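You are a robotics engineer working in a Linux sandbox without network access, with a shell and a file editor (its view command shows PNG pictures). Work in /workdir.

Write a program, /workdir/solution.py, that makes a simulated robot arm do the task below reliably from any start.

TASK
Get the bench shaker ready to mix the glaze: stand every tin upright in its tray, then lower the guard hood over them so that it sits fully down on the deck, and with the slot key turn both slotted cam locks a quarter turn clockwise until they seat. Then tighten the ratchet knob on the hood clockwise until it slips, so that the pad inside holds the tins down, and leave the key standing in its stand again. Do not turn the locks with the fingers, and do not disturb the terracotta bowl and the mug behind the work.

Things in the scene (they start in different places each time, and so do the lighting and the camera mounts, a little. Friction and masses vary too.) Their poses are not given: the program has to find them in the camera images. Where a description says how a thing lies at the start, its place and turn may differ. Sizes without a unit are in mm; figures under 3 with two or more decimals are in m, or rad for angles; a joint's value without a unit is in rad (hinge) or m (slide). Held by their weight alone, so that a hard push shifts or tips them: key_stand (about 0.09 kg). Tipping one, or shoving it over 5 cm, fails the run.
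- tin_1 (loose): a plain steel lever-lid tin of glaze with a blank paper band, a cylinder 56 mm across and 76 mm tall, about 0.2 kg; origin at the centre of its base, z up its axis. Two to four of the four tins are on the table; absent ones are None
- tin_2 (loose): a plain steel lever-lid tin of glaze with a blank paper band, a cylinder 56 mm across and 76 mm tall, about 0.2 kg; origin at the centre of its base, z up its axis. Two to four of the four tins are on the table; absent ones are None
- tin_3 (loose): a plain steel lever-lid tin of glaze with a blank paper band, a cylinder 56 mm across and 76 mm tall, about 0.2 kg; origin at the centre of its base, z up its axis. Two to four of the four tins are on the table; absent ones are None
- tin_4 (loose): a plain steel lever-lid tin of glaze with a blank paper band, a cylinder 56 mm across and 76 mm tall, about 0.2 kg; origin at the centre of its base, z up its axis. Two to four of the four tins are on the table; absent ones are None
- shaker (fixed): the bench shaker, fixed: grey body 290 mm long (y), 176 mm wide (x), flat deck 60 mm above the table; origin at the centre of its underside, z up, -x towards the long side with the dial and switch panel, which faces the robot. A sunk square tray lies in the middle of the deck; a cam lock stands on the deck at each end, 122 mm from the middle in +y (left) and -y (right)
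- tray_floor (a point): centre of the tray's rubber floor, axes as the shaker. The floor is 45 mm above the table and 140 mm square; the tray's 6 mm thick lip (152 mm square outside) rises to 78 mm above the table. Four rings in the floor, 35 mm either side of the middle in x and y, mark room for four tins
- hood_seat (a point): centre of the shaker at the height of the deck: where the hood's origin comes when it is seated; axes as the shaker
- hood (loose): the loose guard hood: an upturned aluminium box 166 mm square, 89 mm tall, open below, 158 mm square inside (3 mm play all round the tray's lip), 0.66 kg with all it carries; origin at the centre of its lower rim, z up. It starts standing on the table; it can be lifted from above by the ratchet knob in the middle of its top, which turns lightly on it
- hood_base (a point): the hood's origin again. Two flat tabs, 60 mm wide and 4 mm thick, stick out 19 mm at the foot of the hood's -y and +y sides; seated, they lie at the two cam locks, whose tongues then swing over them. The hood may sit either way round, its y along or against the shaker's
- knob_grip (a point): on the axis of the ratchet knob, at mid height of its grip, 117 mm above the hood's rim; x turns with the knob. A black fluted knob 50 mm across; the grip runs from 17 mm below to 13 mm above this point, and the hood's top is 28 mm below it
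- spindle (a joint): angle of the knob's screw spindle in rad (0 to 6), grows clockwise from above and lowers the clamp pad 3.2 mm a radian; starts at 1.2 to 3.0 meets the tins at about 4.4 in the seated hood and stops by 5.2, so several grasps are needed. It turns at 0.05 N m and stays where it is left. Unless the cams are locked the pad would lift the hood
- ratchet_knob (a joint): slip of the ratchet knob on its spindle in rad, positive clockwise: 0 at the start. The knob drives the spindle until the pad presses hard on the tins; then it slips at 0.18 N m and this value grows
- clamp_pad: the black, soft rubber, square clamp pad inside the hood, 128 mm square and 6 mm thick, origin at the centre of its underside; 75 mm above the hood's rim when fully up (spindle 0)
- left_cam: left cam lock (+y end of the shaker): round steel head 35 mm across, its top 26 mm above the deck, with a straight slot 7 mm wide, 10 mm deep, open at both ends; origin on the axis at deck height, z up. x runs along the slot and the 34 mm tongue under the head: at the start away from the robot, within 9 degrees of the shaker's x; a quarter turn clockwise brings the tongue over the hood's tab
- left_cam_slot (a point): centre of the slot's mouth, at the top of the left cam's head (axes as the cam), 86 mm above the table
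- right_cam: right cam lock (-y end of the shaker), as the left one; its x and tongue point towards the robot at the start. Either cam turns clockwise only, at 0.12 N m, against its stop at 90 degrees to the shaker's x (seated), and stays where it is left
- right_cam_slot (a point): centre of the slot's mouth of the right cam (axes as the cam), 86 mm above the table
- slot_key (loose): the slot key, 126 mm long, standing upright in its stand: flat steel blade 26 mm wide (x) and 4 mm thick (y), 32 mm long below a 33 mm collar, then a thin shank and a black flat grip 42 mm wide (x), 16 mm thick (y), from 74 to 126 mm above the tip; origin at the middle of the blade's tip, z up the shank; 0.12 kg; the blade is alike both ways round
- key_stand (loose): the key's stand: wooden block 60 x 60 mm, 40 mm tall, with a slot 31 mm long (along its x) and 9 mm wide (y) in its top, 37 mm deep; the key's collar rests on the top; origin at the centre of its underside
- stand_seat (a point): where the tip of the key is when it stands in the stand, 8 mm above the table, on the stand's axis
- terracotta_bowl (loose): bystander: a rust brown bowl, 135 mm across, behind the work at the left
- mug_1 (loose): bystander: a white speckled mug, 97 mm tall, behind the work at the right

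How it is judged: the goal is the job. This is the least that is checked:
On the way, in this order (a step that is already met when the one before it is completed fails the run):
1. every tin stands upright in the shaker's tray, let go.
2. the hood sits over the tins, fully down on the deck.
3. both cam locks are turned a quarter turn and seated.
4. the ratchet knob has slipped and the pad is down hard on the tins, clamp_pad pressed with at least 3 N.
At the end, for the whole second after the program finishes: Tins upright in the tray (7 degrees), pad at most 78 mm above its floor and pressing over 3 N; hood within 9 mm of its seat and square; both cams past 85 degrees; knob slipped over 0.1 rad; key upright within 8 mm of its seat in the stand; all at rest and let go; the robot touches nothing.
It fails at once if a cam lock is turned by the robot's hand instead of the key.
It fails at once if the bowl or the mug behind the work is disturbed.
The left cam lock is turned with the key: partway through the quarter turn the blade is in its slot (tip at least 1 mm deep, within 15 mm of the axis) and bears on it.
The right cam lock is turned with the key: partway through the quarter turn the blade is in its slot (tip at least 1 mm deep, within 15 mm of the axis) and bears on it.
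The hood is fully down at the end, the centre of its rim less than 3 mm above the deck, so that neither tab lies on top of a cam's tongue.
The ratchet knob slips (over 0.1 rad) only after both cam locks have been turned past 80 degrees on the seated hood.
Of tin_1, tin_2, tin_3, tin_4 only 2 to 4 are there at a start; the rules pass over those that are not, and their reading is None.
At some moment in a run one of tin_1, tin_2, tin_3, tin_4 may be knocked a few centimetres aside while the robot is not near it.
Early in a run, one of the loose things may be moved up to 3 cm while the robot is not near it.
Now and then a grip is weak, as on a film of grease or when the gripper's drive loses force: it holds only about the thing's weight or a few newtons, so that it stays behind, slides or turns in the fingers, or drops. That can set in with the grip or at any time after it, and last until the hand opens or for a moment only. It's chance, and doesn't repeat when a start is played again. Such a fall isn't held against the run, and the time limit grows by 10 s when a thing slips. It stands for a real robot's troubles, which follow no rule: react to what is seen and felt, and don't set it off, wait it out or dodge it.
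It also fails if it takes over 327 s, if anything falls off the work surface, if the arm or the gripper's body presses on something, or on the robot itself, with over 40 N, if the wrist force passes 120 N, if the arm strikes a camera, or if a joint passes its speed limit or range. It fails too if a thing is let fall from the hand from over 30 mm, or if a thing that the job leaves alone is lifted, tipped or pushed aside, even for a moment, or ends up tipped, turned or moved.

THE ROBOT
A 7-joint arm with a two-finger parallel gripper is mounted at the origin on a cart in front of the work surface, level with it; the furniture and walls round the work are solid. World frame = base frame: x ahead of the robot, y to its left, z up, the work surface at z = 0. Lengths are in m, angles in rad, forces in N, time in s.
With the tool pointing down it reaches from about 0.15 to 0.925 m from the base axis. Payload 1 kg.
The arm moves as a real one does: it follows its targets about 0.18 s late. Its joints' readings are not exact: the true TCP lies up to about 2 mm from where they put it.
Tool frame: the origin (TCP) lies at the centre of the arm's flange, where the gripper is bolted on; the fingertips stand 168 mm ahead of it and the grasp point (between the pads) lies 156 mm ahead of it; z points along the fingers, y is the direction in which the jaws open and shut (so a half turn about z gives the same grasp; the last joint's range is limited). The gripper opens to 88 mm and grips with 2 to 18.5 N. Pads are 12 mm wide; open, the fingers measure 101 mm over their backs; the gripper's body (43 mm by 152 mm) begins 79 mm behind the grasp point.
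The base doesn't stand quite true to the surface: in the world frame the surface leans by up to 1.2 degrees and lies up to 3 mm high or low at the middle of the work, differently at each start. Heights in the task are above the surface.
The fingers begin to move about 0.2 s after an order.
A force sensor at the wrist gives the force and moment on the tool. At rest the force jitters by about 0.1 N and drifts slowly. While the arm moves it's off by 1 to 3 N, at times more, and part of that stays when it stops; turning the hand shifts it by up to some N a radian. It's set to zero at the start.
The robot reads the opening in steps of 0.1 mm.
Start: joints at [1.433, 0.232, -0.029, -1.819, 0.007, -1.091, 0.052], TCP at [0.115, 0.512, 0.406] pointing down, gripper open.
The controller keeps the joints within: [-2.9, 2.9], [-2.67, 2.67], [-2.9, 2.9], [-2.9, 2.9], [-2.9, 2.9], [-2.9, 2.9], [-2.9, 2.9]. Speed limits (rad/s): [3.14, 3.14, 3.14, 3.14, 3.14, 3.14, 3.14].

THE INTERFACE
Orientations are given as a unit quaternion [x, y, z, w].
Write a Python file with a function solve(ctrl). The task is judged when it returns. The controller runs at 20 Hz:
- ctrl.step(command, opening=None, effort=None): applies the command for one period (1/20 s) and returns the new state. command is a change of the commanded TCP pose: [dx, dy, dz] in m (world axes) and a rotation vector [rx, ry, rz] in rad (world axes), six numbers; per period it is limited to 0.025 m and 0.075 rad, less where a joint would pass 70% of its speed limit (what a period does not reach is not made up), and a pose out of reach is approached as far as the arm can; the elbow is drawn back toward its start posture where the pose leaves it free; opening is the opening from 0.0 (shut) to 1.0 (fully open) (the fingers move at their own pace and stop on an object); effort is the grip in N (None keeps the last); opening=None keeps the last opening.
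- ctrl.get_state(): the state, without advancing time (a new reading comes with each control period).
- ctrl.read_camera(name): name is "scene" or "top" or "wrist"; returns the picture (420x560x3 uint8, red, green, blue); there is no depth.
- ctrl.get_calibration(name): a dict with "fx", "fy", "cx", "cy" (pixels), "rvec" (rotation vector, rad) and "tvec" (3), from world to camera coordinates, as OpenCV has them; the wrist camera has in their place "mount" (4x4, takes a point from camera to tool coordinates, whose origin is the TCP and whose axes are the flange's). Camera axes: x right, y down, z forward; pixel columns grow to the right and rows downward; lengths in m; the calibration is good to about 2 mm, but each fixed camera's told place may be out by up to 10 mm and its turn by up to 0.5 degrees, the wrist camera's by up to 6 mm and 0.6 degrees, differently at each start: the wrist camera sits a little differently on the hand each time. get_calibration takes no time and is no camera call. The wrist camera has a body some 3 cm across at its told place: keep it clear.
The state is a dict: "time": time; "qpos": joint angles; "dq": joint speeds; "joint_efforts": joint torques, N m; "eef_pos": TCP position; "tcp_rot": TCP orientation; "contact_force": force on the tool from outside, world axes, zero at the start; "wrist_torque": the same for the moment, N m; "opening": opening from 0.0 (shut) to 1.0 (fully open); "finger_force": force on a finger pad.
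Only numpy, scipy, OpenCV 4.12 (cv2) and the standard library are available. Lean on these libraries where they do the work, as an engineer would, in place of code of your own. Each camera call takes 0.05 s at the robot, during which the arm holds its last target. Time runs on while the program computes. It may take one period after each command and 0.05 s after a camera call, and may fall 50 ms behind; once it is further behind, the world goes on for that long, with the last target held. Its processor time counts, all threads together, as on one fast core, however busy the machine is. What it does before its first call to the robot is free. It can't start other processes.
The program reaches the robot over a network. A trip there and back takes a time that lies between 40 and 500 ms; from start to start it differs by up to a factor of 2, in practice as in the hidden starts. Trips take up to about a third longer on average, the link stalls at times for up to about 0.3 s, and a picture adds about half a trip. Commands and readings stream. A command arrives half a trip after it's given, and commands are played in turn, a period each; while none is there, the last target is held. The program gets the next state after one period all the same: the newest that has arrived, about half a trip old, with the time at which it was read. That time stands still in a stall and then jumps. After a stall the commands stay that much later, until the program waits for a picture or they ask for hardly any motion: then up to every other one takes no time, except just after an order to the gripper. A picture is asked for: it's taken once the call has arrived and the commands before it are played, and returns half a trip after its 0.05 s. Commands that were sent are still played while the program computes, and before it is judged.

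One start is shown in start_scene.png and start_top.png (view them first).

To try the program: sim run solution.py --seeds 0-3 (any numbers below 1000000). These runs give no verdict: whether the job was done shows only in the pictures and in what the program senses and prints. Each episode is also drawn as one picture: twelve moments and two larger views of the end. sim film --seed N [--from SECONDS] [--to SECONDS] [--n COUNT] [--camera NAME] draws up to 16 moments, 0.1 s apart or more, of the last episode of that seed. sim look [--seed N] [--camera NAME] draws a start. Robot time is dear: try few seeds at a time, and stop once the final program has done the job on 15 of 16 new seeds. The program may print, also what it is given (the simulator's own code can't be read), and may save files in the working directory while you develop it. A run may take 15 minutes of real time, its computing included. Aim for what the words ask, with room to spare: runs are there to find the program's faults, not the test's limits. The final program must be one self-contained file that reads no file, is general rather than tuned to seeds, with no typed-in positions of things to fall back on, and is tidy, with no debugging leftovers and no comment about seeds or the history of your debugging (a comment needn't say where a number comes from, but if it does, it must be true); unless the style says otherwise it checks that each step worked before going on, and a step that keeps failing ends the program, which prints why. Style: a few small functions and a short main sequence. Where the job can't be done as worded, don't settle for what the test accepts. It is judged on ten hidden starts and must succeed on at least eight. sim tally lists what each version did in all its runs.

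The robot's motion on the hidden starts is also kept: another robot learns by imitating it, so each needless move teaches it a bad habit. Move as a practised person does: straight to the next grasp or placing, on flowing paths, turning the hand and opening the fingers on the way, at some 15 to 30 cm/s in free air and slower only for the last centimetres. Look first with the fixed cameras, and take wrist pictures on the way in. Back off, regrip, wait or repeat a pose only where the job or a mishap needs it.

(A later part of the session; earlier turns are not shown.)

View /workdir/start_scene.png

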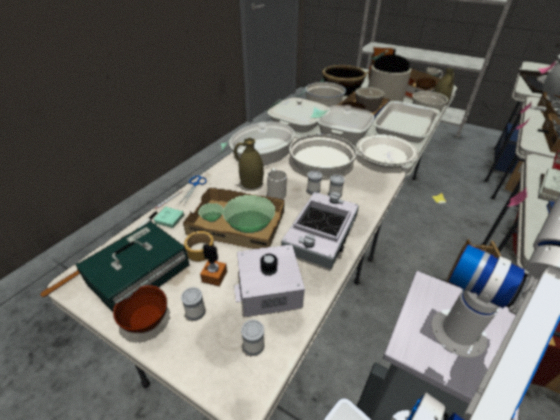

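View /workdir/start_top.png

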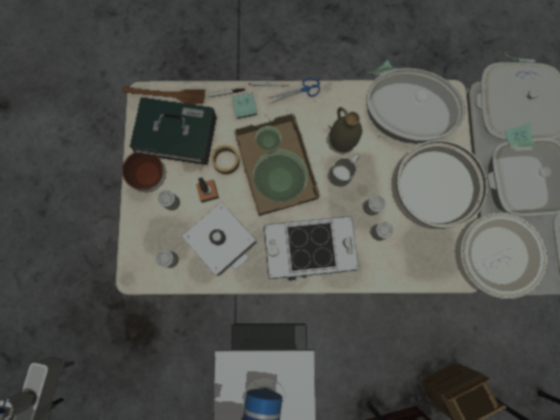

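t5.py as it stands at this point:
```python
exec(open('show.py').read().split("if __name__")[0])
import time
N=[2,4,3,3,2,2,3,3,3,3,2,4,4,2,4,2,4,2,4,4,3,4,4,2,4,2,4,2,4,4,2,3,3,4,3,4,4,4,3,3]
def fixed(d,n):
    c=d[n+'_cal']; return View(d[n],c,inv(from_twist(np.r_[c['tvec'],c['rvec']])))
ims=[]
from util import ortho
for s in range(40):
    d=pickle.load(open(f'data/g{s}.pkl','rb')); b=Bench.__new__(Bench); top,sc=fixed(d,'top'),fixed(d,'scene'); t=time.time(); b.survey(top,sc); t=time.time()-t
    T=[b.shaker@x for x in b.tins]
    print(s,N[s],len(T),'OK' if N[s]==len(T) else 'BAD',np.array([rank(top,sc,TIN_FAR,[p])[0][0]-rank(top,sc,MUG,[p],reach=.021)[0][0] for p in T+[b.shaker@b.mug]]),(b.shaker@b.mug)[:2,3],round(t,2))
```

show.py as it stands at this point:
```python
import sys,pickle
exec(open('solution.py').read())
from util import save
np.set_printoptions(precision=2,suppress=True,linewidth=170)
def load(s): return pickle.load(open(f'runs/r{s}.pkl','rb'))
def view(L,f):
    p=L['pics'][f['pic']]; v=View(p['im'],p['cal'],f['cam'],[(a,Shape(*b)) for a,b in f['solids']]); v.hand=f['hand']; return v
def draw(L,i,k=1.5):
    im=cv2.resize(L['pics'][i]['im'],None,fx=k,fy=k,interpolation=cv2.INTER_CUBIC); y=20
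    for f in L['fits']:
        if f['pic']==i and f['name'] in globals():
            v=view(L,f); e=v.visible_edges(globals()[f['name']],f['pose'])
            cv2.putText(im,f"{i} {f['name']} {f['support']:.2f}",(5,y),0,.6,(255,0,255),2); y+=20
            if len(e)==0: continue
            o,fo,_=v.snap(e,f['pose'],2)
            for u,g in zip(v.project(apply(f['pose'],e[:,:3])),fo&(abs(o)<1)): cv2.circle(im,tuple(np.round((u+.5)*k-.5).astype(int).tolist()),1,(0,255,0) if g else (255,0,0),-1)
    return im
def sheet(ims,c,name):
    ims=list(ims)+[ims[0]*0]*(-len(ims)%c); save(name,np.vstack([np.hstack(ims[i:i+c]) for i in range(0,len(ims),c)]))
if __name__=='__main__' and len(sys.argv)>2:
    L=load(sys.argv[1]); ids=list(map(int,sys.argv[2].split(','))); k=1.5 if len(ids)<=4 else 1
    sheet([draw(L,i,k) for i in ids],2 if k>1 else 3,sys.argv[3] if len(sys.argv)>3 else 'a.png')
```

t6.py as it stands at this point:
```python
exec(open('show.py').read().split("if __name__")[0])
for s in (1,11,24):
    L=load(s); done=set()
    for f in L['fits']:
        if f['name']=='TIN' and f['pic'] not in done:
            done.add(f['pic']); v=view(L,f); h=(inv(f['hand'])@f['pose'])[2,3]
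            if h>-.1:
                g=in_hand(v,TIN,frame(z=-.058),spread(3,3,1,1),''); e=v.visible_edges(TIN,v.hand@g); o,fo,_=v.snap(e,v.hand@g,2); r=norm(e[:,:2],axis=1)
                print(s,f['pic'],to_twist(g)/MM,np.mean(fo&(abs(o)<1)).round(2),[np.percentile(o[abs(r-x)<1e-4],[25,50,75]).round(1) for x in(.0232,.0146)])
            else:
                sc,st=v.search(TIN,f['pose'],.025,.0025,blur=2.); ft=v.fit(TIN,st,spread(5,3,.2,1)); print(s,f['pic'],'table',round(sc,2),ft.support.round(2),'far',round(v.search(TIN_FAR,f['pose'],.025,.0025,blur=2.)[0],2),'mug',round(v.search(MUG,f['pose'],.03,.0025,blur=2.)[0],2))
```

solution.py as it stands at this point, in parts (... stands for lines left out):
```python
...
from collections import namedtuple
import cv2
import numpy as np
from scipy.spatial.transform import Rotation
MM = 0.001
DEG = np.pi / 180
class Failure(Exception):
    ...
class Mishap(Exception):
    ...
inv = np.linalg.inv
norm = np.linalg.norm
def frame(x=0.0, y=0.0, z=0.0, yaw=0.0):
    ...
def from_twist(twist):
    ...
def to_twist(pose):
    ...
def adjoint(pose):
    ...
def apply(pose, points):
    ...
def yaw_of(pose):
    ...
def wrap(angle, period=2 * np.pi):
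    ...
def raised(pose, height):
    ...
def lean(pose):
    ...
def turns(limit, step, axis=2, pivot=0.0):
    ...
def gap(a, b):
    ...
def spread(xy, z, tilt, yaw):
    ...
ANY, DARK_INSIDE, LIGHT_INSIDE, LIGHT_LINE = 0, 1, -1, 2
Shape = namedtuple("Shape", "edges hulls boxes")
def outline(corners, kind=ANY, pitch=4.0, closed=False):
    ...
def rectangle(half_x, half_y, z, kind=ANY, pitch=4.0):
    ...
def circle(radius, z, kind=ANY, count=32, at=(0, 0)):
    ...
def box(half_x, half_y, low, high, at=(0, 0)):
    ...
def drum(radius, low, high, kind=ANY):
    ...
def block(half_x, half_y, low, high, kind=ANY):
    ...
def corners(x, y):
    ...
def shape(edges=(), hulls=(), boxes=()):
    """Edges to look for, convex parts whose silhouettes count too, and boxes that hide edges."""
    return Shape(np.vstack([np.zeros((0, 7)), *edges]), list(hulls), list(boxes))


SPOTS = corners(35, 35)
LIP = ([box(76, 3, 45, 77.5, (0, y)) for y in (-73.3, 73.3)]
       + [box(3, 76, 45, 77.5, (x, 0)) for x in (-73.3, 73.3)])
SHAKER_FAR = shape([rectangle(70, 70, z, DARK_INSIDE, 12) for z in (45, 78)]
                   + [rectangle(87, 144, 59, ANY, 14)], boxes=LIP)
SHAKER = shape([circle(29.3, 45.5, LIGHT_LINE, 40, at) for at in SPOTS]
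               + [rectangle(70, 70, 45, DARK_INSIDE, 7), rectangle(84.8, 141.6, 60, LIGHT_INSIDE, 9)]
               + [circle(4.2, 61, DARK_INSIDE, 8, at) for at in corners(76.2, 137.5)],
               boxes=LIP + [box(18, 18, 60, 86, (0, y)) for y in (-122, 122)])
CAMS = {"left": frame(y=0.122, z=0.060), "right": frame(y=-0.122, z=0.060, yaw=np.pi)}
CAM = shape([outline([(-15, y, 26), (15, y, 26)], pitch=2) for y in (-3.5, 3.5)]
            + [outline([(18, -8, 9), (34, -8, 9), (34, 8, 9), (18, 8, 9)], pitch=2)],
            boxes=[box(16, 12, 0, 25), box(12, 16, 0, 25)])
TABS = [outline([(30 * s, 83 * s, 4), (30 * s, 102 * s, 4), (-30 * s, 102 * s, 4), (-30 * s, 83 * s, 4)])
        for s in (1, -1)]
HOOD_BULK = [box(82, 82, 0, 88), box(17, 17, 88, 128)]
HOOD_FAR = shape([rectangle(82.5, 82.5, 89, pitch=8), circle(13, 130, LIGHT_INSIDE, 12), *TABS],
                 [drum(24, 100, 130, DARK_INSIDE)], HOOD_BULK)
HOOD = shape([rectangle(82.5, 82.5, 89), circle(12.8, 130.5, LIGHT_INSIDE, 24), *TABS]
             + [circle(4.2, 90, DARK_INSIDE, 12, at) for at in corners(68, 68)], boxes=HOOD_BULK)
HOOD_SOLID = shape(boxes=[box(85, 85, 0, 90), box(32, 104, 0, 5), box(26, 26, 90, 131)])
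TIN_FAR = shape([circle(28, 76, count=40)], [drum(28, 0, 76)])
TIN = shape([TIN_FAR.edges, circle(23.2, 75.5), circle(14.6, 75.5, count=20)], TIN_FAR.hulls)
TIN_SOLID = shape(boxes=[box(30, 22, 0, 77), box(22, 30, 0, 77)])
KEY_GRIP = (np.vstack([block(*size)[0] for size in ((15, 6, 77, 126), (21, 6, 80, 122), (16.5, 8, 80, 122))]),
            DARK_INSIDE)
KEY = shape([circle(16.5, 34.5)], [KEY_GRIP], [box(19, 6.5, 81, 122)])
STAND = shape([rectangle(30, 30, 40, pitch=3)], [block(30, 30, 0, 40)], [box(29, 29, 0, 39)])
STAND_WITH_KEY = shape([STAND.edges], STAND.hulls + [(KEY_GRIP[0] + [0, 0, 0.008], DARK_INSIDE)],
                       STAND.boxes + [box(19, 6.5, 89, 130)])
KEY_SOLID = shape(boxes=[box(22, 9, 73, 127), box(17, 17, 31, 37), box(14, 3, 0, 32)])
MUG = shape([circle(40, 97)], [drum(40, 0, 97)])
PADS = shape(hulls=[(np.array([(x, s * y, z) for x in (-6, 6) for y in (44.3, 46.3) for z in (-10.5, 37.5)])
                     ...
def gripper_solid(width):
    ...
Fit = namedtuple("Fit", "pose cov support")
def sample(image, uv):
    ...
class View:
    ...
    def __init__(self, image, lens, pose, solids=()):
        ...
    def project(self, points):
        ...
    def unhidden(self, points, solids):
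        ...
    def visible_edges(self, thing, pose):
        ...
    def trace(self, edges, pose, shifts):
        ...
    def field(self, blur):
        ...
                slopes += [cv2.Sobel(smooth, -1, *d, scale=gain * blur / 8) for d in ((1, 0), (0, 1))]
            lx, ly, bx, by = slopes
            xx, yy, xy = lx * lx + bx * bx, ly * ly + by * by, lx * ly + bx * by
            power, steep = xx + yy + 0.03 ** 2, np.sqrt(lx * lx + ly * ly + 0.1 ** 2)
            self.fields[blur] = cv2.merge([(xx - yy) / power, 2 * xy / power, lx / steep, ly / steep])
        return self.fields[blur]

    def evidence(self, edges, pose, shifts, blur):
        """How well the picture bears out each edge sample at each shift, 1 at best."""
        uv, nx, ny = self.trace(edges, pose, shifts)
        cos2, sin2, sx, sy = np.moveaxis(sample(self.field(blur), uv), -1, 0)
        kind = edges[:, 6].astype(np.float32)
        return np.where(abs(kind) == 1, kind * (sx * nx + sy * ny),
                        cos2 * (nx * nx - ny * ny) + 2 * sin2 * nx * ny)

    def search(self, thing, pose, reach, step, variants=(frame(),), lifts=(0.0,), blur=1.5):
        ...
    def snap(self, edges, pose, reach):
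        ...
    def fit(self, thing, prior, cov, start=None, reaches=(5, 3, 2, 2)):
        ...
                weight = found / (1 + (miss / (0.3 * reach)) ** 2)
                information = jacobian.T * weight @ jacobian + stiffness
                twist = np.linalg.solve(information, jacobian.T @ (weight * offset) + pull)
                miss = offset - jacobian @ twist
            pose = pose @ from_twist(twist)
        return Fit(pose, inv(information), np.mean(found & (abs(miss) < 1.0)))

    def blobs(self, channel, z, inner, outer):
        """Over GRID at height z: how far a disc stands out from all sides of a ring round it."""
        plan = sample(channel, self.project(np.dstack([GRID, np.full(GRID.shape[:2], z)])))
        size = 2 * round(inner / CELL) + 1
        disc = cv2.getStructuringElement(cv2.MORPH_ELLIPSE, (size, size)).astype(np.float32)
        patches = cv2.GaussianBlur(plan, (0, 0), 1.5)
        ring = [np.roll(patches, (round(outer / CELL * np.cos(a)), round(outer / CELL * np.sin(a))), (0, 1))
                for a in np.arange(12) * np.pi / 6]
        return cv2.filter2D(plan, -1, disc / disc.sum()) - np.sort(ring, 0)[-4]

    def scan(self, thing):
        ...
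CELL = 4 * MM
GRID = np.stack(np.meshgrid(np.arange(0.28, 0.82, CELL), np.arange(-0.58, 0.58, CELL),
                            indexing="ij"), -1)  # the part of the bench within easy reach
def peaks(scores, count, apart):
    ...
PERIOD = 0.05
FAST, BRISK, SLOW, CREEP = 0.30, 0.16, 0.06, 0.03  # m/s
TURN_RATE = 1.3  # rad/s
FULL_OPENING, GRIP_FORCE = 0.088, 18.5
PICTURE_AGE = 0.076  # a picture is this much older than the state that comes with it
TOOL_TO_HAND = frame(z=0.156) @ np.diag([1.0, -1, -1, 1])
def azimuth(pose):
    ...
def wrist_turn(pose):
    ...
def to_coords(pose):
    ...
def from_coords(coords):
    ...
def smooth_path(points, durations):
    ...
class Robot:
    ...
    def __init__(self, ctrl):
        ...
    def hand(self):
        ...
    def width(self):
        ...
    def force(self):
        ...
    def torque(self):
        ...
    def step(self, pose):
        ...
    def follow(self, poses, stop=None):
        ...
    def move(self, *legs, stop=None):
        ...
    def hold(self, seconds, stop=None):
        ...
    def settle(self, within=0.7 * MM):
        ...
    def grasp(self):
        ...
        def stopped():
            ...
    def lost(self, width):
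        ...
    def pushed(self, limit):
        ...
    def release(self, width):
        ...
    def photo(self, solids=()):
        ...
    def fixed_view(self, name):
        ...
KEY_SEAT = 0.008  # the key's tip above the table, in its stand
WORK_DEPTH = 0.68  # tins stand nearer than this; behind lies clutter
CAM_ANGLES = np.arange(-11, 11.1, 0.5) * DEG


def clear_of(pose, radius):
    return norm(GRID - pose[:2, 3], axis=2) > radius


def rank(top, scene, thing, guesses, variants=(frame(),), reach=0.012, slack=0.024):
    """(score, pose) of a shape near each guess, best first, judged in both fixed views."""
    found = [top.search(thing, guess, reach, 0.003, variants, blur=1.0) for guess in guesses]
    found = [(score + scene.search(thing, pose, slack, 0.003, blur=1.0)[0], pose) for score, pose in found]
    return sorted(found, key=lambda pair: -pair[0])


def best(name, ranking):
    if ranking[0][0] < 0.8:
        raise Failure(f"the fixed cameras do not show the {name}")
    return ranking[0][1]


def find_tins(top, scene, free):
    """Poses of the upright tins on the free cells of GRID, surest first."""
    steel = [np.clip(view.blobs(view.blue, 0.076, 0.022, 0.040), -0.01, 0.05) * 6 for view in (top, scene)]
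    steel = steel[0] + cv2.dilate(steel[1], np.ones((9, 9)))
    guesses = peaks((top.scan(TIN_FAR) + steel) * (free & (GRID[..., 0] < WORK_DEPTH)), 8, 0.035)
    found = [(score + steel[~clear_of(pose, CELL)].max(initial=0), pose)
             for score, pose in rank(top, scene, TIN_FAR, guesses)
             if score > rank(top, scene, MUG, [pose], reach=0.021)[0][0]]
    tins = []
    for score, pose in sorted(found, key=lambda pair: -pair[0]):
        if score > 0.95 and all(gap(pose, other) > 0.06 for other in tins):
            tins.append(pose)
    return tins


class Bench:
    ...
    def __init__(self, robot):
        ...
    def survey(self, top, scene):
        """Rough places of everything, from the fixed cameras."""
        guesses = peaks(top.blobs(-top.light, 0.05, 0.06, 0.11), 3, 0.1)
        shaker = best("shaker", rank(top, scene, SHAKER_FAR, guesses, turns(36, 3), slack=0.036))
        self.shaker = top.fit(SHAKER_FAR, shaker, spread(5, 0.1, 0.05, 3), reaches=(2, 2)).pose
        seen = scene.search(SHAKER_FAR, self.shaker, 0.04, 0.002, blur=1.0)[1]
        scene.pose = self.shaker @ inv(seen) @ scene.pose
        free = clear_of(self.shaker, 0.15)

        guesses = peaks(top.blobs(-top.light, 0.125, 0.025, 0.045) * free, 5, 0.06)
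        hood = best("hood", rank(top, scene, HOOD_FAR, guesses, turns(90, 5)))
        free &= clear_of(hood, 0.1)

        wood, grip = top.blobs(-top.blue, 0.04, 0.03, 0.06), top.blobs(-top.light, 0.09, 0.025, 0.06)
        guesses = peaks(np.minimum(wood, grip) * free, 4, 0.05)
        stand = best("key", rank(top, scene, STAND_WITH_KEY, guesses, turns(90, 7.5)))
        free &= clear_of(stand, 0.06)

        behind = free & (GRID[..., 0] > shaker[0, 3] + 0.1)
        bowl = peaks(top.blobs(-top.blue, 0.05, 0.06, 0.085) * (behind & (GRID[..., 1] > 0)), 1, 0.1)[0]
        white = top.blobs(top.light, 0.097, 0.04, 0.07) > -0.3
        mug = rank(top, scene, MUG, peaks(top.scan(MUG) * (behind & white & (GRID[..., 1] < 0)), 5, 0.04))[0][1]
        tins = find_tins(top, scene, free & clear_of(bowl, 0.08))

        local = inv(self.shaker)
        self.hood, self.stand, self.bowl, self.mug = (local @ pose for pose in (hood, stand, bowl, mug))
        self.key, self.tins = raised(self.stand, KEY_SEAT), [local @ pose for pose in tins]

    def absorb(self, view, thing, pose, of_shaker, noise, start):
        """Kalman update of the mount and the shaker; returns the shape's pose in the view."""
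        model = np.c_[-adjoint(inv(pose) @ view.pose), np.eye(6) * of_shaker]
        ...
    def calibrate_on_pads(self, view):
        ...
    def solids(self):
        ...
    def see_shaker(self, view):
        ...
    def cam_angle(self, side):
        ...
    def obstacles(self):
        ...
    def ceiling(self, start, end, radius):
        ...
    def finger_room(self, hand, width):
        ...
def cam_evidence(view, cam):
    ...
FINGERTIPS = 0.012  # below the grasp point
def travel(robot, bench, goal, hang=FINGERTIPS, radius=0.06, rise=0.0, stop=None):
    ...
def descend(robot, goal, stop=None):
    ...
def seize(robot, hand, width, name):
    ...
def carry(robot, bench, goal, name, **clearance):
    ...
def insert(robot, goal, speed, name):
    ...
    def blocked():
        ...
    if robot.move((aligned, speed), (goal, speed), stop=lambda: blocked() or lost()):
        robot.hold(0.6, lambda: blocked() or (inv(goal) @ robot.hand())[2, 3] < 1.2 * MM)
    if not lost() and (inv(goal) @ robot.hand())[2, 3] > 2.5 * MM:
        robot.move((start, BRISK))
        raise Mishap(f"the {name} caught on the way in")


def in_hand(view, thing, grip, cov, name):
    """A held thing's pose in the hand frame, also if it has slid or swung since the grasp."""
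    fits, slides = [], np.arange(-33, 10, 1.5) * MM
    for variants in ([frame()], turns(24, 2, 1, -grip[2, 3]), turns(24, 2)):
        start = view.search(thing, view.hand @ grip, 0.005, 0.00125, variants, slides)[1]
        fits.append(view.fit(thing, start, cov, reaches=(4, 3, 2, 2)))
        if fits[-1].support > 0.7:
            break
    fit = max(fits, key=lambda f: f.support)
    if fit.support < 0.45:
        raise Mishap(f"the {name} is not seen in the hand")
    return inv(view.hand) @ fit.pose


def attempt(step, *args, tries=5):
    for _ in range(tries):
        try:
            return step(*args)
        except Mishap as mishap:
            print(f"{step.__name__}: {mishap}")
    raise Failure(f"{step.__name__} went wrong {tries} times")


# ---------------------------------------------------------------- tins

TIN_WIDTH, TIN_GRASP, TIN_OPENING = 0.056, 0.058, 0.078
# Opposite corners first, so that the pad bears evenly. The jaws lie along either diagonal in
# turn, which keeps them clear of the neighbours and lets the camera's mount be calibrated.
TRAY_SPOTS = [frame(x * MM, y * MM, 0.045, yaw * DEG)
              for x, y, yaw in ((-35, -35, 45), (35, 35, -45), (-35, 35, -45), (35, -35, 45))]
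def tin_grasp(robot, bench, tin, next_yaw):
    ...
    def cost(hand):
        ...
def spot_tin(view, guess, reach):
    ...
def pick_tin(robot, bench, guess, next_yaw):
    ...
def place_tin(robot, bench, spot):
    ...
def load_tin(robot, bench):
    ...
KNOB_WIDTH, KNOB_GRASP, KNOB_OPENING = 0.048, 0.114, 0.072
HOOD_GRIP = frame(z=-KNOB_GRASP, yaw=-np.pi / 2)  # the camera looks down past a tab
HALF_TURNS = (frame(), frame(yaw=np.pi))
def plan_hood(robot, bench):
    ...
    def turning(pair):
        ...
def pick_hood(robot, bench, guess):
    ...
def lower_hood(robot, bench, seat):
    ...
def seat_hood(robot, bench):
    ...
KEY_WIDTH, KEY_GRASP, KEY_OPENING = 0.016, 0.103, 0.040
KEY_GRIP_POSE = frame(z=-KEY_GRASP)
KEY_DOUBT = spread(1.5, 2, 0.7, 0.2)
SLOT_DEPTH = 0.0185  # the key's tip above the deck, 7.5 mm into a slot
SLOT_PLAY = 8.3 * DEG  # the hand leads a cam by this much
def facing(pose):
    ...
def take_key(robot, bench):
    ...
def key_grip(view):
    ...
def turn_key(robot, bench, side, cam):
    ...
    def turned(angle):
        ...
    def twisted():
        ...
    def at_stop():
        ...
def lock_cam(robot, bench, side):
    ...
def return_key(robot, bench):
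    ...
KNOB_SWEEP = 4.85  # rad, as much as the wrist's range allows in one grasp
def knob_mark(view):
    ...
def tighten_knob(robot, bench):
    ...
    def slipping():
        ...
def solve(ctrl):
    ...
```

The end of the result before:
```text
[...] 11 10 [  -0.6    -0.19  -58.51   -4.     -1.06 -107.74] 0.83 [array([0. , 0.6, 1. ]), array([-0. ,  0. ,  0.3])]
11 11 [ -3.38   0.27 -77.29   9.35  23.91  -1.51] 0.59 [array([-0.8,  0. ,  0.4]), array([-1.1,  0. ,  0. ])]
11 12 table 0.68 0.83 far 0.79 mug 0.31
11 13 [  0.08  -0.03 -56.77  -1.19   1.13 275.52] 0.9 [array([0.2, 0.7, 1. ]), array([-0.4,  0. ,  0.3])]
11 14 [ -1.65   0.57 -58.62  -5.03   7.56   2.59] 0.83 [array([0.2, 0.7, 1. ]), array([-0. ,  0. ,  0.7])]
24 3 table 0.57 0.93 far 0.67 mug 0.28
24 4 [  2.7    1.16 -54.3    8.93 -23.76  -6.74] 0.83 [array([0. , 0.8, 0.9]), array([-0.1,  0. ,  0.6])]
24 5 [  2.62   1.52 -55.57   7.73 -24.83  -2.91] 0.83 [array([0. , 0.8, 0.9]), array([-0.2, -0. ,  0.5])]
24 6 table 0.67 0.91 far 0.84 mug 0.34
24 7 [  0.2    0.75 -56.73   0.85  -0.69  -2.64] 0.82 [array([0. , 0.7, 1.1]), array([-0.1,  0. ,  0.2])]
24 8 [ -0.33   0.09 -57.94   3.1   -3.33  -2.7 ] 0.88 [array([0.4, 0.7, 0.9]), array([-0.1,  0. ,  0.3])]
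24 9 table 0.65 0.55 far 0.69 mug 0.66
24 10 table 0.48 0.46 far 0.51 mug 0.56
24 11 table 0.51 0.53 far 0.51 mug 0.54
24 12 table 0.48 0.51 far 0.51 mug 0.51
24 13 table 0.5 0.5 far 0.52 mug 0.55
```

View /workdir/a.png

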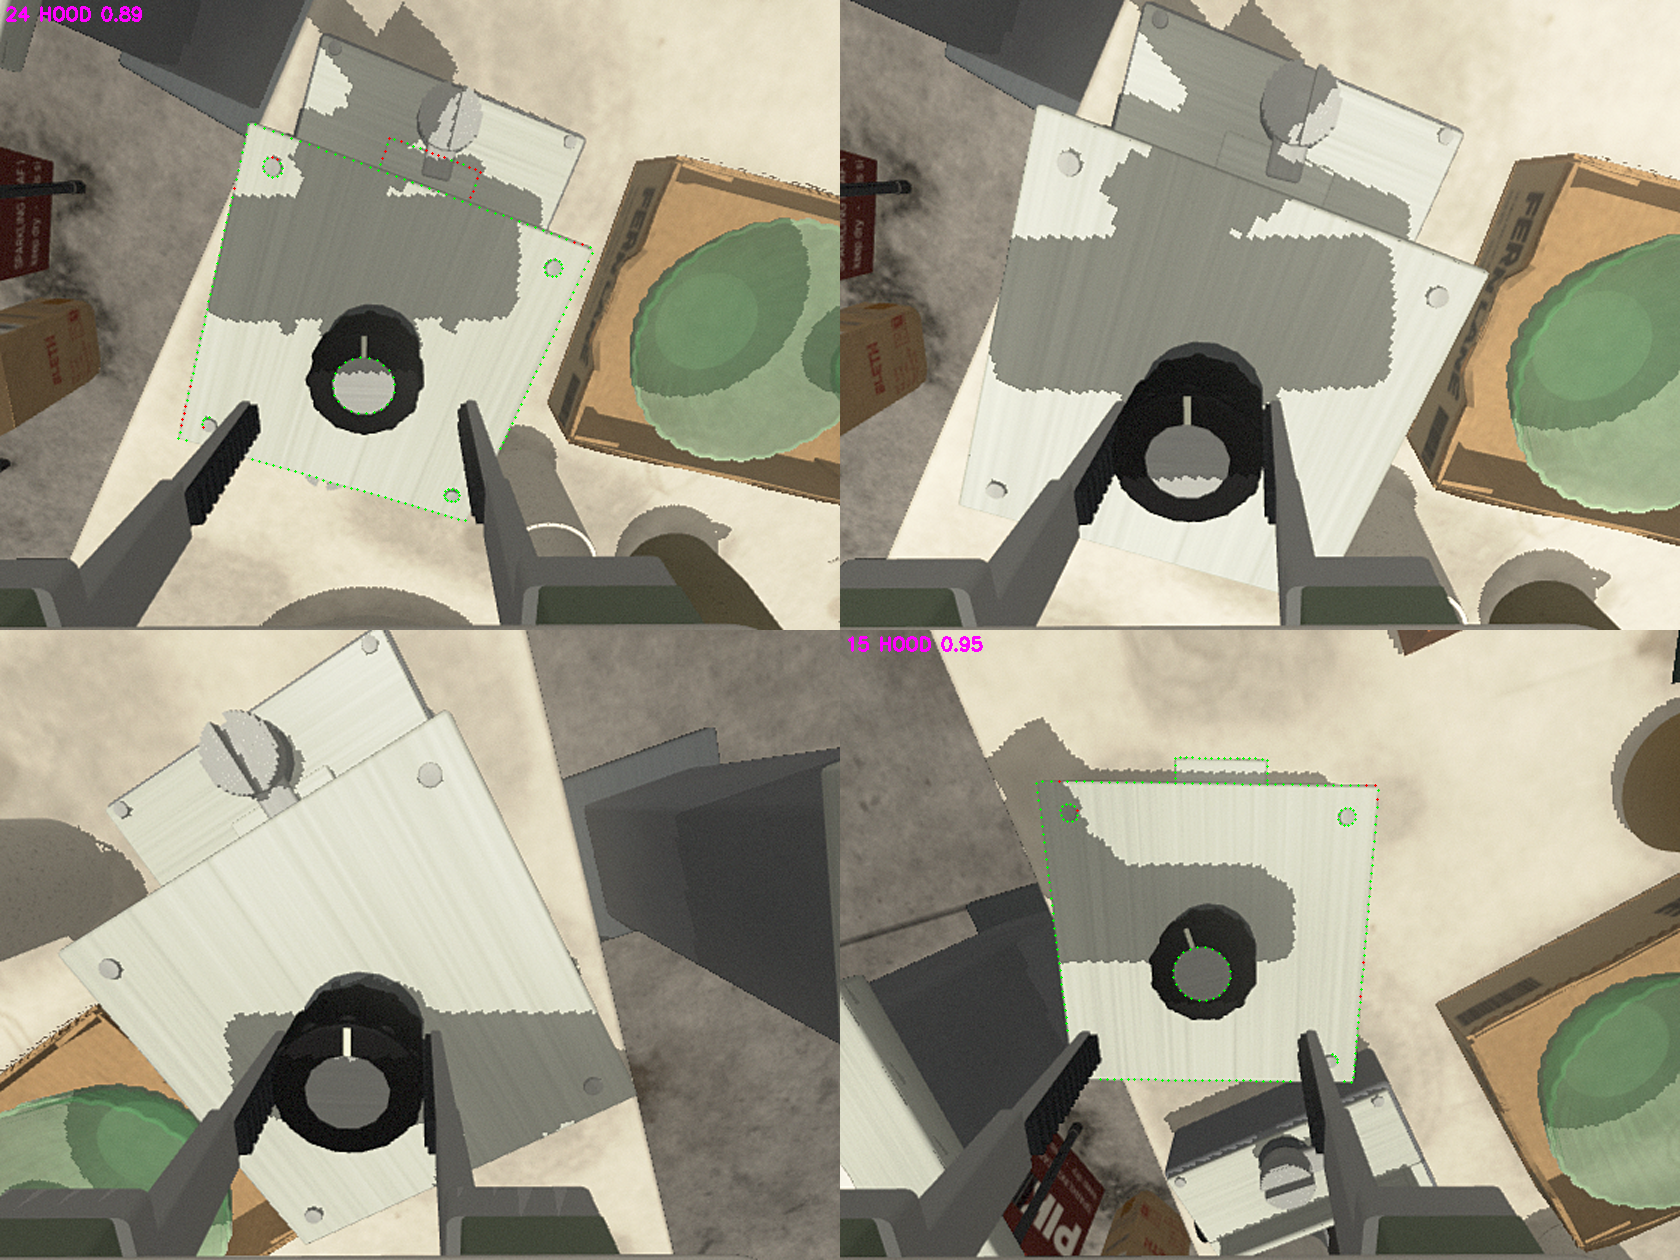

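```bash
cd /workdir; cat > t7.py <<'E'
exec(open('show.py').read().split("if __name__")[0])
B=[box(19,19,0,74),box(25,11,0,74),box(11,25,0,74)]
acc={}
for s,i in((1,4),(1,7),(11,4),(11,13),(24,7),(1,6),(1,9)):
    L=load(s); f=[f for f in L['fits'] if f['pic']==i and f['name']=='TIN'][0]; v=view(L,f)
    for z in range(2,75):
        e=v.visible_edges(shape([circle(28,z,count=64)],boxes=B),f['pose']); acc.setdefault(('z',z),[]).append(v.evidence(e,f['pose'],np.zeros((1,3)),.7).mean())
    for r in np.arange(10,30,.5):
        acc.setdefault(('r',r),[]).append(v.evidence(circle(r,76,count=64),f['pose'],np.zeros((1,3)),.7).mean())
print([(k[0],float(k[1]),round(float(np.mean(a)),2)) for k,a in acc.items()])
E
python3 t7.py
```

```text
[('z', 2.0, 0.78), ('z', 3.0, 0.74), ('z', 4.0, 0.68), ('z', 5.0, 0.6), ('z', 6.0, 0.55), ('z', 7.0, 0.52), ('z', 8.0, 0.5), ('z', 9.0, 0.46), ('z', 10.0, 0.44), ('z', 11.0, 0.44), ('z', 12.0, 0.47), ('z', 13.0, 0.53), ('z', 14.0, 0.59), ('z', 15.0, 0.64), ('z', 16.0, 0.66), ('z', 17.0, 0.66), ('z', 18.0, 0.65), ('z', 19.0, 0.62), ('z', 20.0, 0.57), ('z', 21.0, 0.51), ('z', 22.0, 0.45), ('z', 23.0, 0.41), ('z', 24.0, 0.38), ('z', 25.0, 0.36), ('z', 26.0, 0.34), ('z', 27.0, 0.33), ('z', 28.0, 0.31), ('z', 29.0, 0.29), ('z', 30.0, 0.27), ('z', 31.0, 0.26), ('z', 32.0, 0.26), ('z', 33.0, 0.26), ('z', 34.0, 0.25), ('z', 35.0, 0.25), ('z', 36.0, 0.24), ('z', 37.0, 0.24), ('z', 38.0, 0.23), ('z', 39.0, 0.23), ('z', 40.0, 0.22), ('z', 41.0, 0.21), ('z', 42.0, 0.21), ('z', 43.0, 0.22), ('z', 44.0, 0.23), ('z', 45.0, 0.22), ('z', 46.0, 0.22), ('z', 47.0, 0.21), ('z', 48.0, 0.22), ('z', 49.0, 0.23), ('z', 50.0, 0.24), ('z', 51.0, 0.24), ('z', 52.0, 0.24), ('z', 53.0, 0.26), ('z', 54.0, 0.28), ('z', 55.0, 0.35), ('z', 56.0, 0.44), ('z', 57.0, 0.5), ('z', 58.0, 0.54), ('z', 59.0, 0.61), ('z', 60.0, 0.66), ('z', 61.0, 0.64), ('z', 62.0, 0.56), ('z', 63.0, 0.45), ('z', 64.0, 0.39), ('z', 65.0, 0.37), ('z', 66.0, 0.35), ('z', 67.0, 0.34), ('z', 68.0, 0.3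), ('z', 69.0, 0.31), ('z', 70.0, 0.33), ('z', 71.0, 0.35), ('z', 72.0, 0.35), ('z', 73.0, 0.36), ('z', 74.0, 0.49), ('r', 10.0, 0.01), ('r', 10.5, 0.01), ('r', 11.0, 0.01), ('r', 11.5, 0.01), ('r', 12.0, 0.02), ('r', 12.5, 0.06), ('r', 13.0, 0.13), ('r', 13.5, 0.17), ('r', 14.0, 0.16), ('r', 14.5, 0.16), ('r', 15.0, 0.2), ('r', 15.5, 0.19), ('r', 16.0, 0.09), ('r', 16.5, 0.04), ('r', 17.0, 0.07), ('r', 17.5, 0.15), ('r', 18.0, 0.22), ('r', 18.5, 0.24), ('r', 19.0, 0.21), ('r', 19.5, 0.19), ('r', 20.0, 0.22), ('r', 20.5, 0.26), ('r', 21.0, 0.31), ('r', 21.5, 0.34), ('r', 22.0, 0.34), ('r', 22.5, 0.3), ('r', 23.0, 0.33), ('r', 23.5, 0.46), ('r', 24.0, 0.47), ('r', 24.5, 0.24), ('r', 25.0, 0.08), ('r', 25.5, 0.04), ('r', 26.0, 0.04), ('r', 26.5, 0.13), ('r', 27.0, 0.41), ('r', 27.5, 0.73), ('r', 28.0, 0.81), ('r', 28.5, 0.71), ('r', 29.0, 0.44), ('r', 29.5, 0.24)]
```

```bash
cd /workdir; python3 - <<'E'
s=open('p1.py').read()
s=s.replace('''TIN = shape([TIN_FAR.edges, circle(23.2, 75.5), circle(14.6, 75.5, count=20)], TIN_FAR.hulls)
''','''TIN = shape([TIN_FAR.edges, circle(23.8, 76, count=16), circle(28, 16.5), circle(28, 60.3, count=40)],
            TIN_FAR.hulls, [box(19.5, 19.5, 0, 74), box(25, 12, 0, 74), box(12, 25, 0, 74)])
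''')
s=s.replace("HOOD_SOLID =","KNOB = shape([circle(13, 130, LIGHT_INSIDE, 16)], [drum(24, 100, 130, DARK_INSIDE)])\nHOOD_SOLID =")
open('p1.py','w').write(s)

s=open('p2.py').read()
s=s.replace('''    def evidence(self''','''    def ignore(self, solids, blur):
        """Takes known things out of the searches made with this blur."""
        for pose, solid in solids:
            for bounds in solid.boxes:
                vertices = np.stack(np.meshgrid(*bounds.T), -1).reshape(-1, 3)
                hull = cv2.convexHull(self.project(apply(pose, vertices)).astype(np.int32))
                cv2.fillConvexPoly(self.field(blur), hull, (0, 0, 0, 0))

    def evidence(self''')
open('p2.py','w').write(s)

s=open('p3.py').read()
a=s.index("        white = top"); b=s.index("        local = inv(self.shaker)\n")
s=s[:a]+'''        white = top.plan(top.blue, 0.097) > np.median(top.plan(top.blue, 0)) - 0.05
        guesses = peaks(top.scan(MUG) * (behind & white & (GRID[..., 1] < 0)), 6, 0.04)
        mug = rank(top, scene, MUG, guesses)[0]
        tins = find_tins(top, scene, free & clear_of(bowl, 0.08), mug)

'''+s[b:]
s=s.replace("(hood, stand, bowl, mug))","(hood, stand, bowl, mug[1]))")
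s=s.replace('''def find_tins(top, scene, free):
    """Poses of the upright tins on the free cells of GRID, surest first."""''','''def find_tins(top, scene, free, mug):
    """Poses of the upright tins on the free cells of GRID, bar where the (score, pose) mug fits better."""''')
s=s.replace('''             if score > rank(top, scene, MUG, [pose], reach=0.021)[0][0]]''','''             if score > mug[0] or gap(pose, mug[1]) > 0.06]''')
s=s.replace("variants=(frame(),), reach=0.012, slack=0.024):","variants=(frame(),), slack=0.024):").replace("guess, reach, 0.003, variants","guess, 0.012, 0.003, variants")
open('p3.py','w').write(s)
s=open('p2.py').read()
s=s.replace('''    def blobs(self''','''    def plan(self, channel, z):
        """A channel's values over GRID at height z."""
        return sample(channel, self.project(np.dstack([GRID, np.full(GRID.shape[:2], z)])))

    def blobs(self''').replace('''        plan = sample(channel, self.project(np.dstack([GRID, np.full(GRID.shape[:2], z)])))
''','''        plan = self.plan(channel, z)
''')
open('p2.py','w').write(s)

s=open('p4.py').read()
a=s.index("def in_hand"); b=s.index("def attempt")
s=s[:a]+'''def in_hand(view, thing, grip, cov, name):
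    """A held thing's pose in the hand frame, also if it has slid or swung since the grasp."""
    nominal, slides = view.hand @ grip, np.arange(-33, 10, 1.5) * MM
    fit = view.fit(thing, nominal, cov, reaches=(4, 3, 2, 2))
    for variants in ([frame()], turns(24, 2, 1, -grip[2, 3]), turns(24, 2)):
        if fit.support > 0.75:
            break
        start = view.search(thing, nominal, 0.005, 0.00125, variants, slides)[1]
        fit = max(fit, view.fit(thing, start, cov, reaches=(4, 3, 2, 2)), key=lambda f: f.support)
    if fit.support < 0.45:
        raise Mishap(f"the {name} is not seen in the hand")
    return inv(view.hand) @ fit.pose


def overview(robot, bench):
    """Rises with open fingers for a wide picture; returns it and the spot on the table below."""
    robot.order = FULL_OPENING
    local = inv(bench.shaker) @ robot.target
    below = bench.shaker @ frame(*local[:2, 3], 0, yaw_of(local))
    robot.move((raised(below, 0.30), FAST))
    robot.settle()
    return robot.photo(bench.solids()), below


'''+s[b:]
open('p4.py','w').write(s)
E
cat p0.py p1.py p2.py p3.py p4.py > solution.py
sed -i 's/,np.array(\[rank.*mug\]\]),/,/' t5.py; python3 t5.py | awk '{printf "%s | ", $0} NR%3==0{print ""}'; sed -i 's/for x in(.0232,.0146)/for x in(.0238,)/' t6.py; python3 t6.py
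```

```text
0 2 2 OK [ 0.7  -0.29] 0.4 | 1 4 4 OK [ 0.65 -0.24] 0.37 | 2 3 3 OK [ 0.7  -0.24] 0.37 | 
3 3 3 OK [ 0.7  -0.26] 0.38 | 4 2 2 OK [ 0.71 -0.24] 0.4 | 5 2 2 OK [ 0.65 -0.31] 0.42 | 
6 3 3 OK [ 0.69 -0.28] 0.39 | 7 3 3 OK [ 0.68 -0.27] 0.42 | 8 3 3 OK [ 0.68 -0.29] 0.39 | 
9 3 3 OK [ 0.71 -0.24] 0.41 | 10 2 2 OK [ 0.71 -0.28] 0.41 | 11 4 4 OK [ 0.82 -0.01] 0.43 | 
12 4 4 OK [ 0.68 -0.26] 0.42 | 13 2 2 OK [ 0.68 -0.28] 0.41 | 14 4 4 OK [ 0.83 -0.  ] 0.38 | 
15 2 2 OK [ 0.71 -0.29] 0.37 | 16 4 4 OK [ 0.7  -0.26] 0.39 | 17 2 2 OK [ 0.68 -0.23] 0.4 | 
18 4 4 OK [ 0.71 -0.25] 0.38 | 19 4 4 OK [ 0.71 -0.29] 0.39 | 20 3 3 OK [ 0.69 -0.28] 0.38 | 
21 4 4 OK [ 0.73 -0.25] 0.37 | 22 4 4 OK [ 0.67 -0.28] 0.37 | 23 2 2 OK [ 0.68 -0.28] 0.35 | 
24 4 4 OK [ 0.7  -0.28] 0.38 | 25 2 2 OK [ 0.82 -0.01] 0.4 | 26 4 4 OK [ 0.68 -0.25] 0.41 | 
27 2 2 OK [ 0.73 -0.26] 0.41 | 28 4 4 OK [ 0.64 -0.25] 0.41 | 29 4 4 OK [ 0.68 -0.27] 0.41 | 
30 2 2 OK [ 0.68 -0.24] 0.42 | 31 3 4 BAD [ 0.73 -0.27] 0.42 | 32 3 3 OK [ 0.72 -0.27] 0.39 | 
33 4 4 OK [ 0.65 -0.28] 0.39 | 34 3 3 OK [ 0.7  -0.26] 0.39 | 35 4 4 OK [ 0.78 -0.38] 0.44 | 
36 4 4 OK [ 0.7  -0.25] 0.39 | 37 4 4 OK [ 0.72 -0.23] 0.41 | 38 3 3 OK [ 0.7  -0.26] 0.46 | 
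39 3 3 OK [ 0.72 -0.3 ] 0.4 | 1 3 table 0.75 0.9 far 0.77 mug 0.35
1 4 [ -0.86   0.99 -57.22   7.58   6.6    8.17] 0.9 [array([-0.5, -0.1,  0. ])]
1 5 [  0.77  -0.34 -56.75 -12.27   0.88   0.25] 0.76 [array([-0.7, -0.3,  0. ])]
1 6 table 0.78 0.93 far 0.86 mug 0.36
1 7 [  0.51   0.65 -56.27   0.94   6.37   5.88] 0.87 [array([-0.6, -0.4, -0.1])]
1 8 [  0.18   0.27 -57.73  -0.67   4.59  -1.72] 0.91 [array([-0.7, -0.3, -0. ])]
1 9 table 0.81 0.97 far 0.87 mug 0.32
1 10 [ -0.54  -0.44 -57.14  -4.16   0.62  -5.47] 0.86 [array([-0.5, -0.2,  0. ])]
1 11 [ -0.53   0.27 -58.53  -5.16   3.42  -1.99] 0.88 [array([-0.7, -0.5, -0.3])]
1 12 table 0.79 0.95 far 0.86 mug 0.35
1 13 [ -0.94  -0.23 -57.86  -2.78   0.68  -4.64] 0.85 [array([-0.5, -0.4,  0. ])]
1 14 [ -1.18  -0.37 -67.23  -8.97  -8.79   7.31] 0.78 [array([-0.4, -0.3,  0. ])]
11 3 table 0.69 0.78 far 0.73 mug 0.38
11 4 [ -1.79  -0.46 -59.87 -12.23   3.89   5.06] 0.95 [array([-0.6, -0.5, -0.3])]
11 5 [ -0.78  -0.39 -60.08 -14.56  -8.54   3.73] 0.75 [array([-0.8, -0.6, -0.5])]
11 6 table 0.71 0.93 far 0.75 mug 0.34
11 7 [ -0.37   0.12 -57.05  -2.48   2.25   2.07] 0.84 [array([-0.5, -0.4,  0. ])]
11 8 [ -0.54  -1.83 -66.13 -13.8    9.68   1.84] 0.86 [array([-0.6, -0.4,  0. ])]
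11 9 table 0.71 0.84 far 0.76 mug 0.27
11 10 [ -0.71  -0.23 -58.7   -4.16  -0.03   1.7 ] 0.92 [array([-0.5, -0.3,  0. ])]
11 11 [ -2.48   0.06 -75.19   0.92 -20.69   1.3 ] 0.68 [array([-0.4,  0.2,  0.9])]
11 12 table 0.75 0.89 far 0.79 mug 0.31
11 13 [ -0.07  -0.17 -57.11  -3.19   0.6    0.3 ] 0.89 [array([-0.8, -0.6, -0.4])]
11 14 [ -1.59   0.51 -58.78  -4.57   5.82   3.17] 0.87 [array([-0.7, -0.6, -0.5])]
24 3 table 0.63 0.87 far 0.67 mug 0.28
24 4 [  2.6    1.13 -54.67   9.53 -22.87  -3.73] 0.96 [array([-0.5, -0.3, -0. ])]
24 5 [  2.55   1.58 -55.98   8.62 -25.1   -2.91] 0.86 [array([-0.8, -0.3, -0.1])]
24 6 table 0.76 0.97 far 0.84 mug 0.34
24 7 [  0.13   0.76 -57.07   1.65  -0.98  -1.83] 0.88 [array([-0.6, -0.4,  0. ])]
24 8 [ -0.36   0.13 -58.36   3.27  -4.7   -2.65] 0.91 [array([-0.6, -0.3, -0. ])]
24 9 table 0.69 0.57 far 0.69 mug 0.66
24 10 table 0.49 0.49 far 0.51 mug 0.56
24 11 table 0.51 0.54 far 0.51 mug 0.54
24 12 table 0.5 0.54 far 0.51 mug 0.51
24 13 table 0.52 0.52 far 0.52 mug 0.55
```

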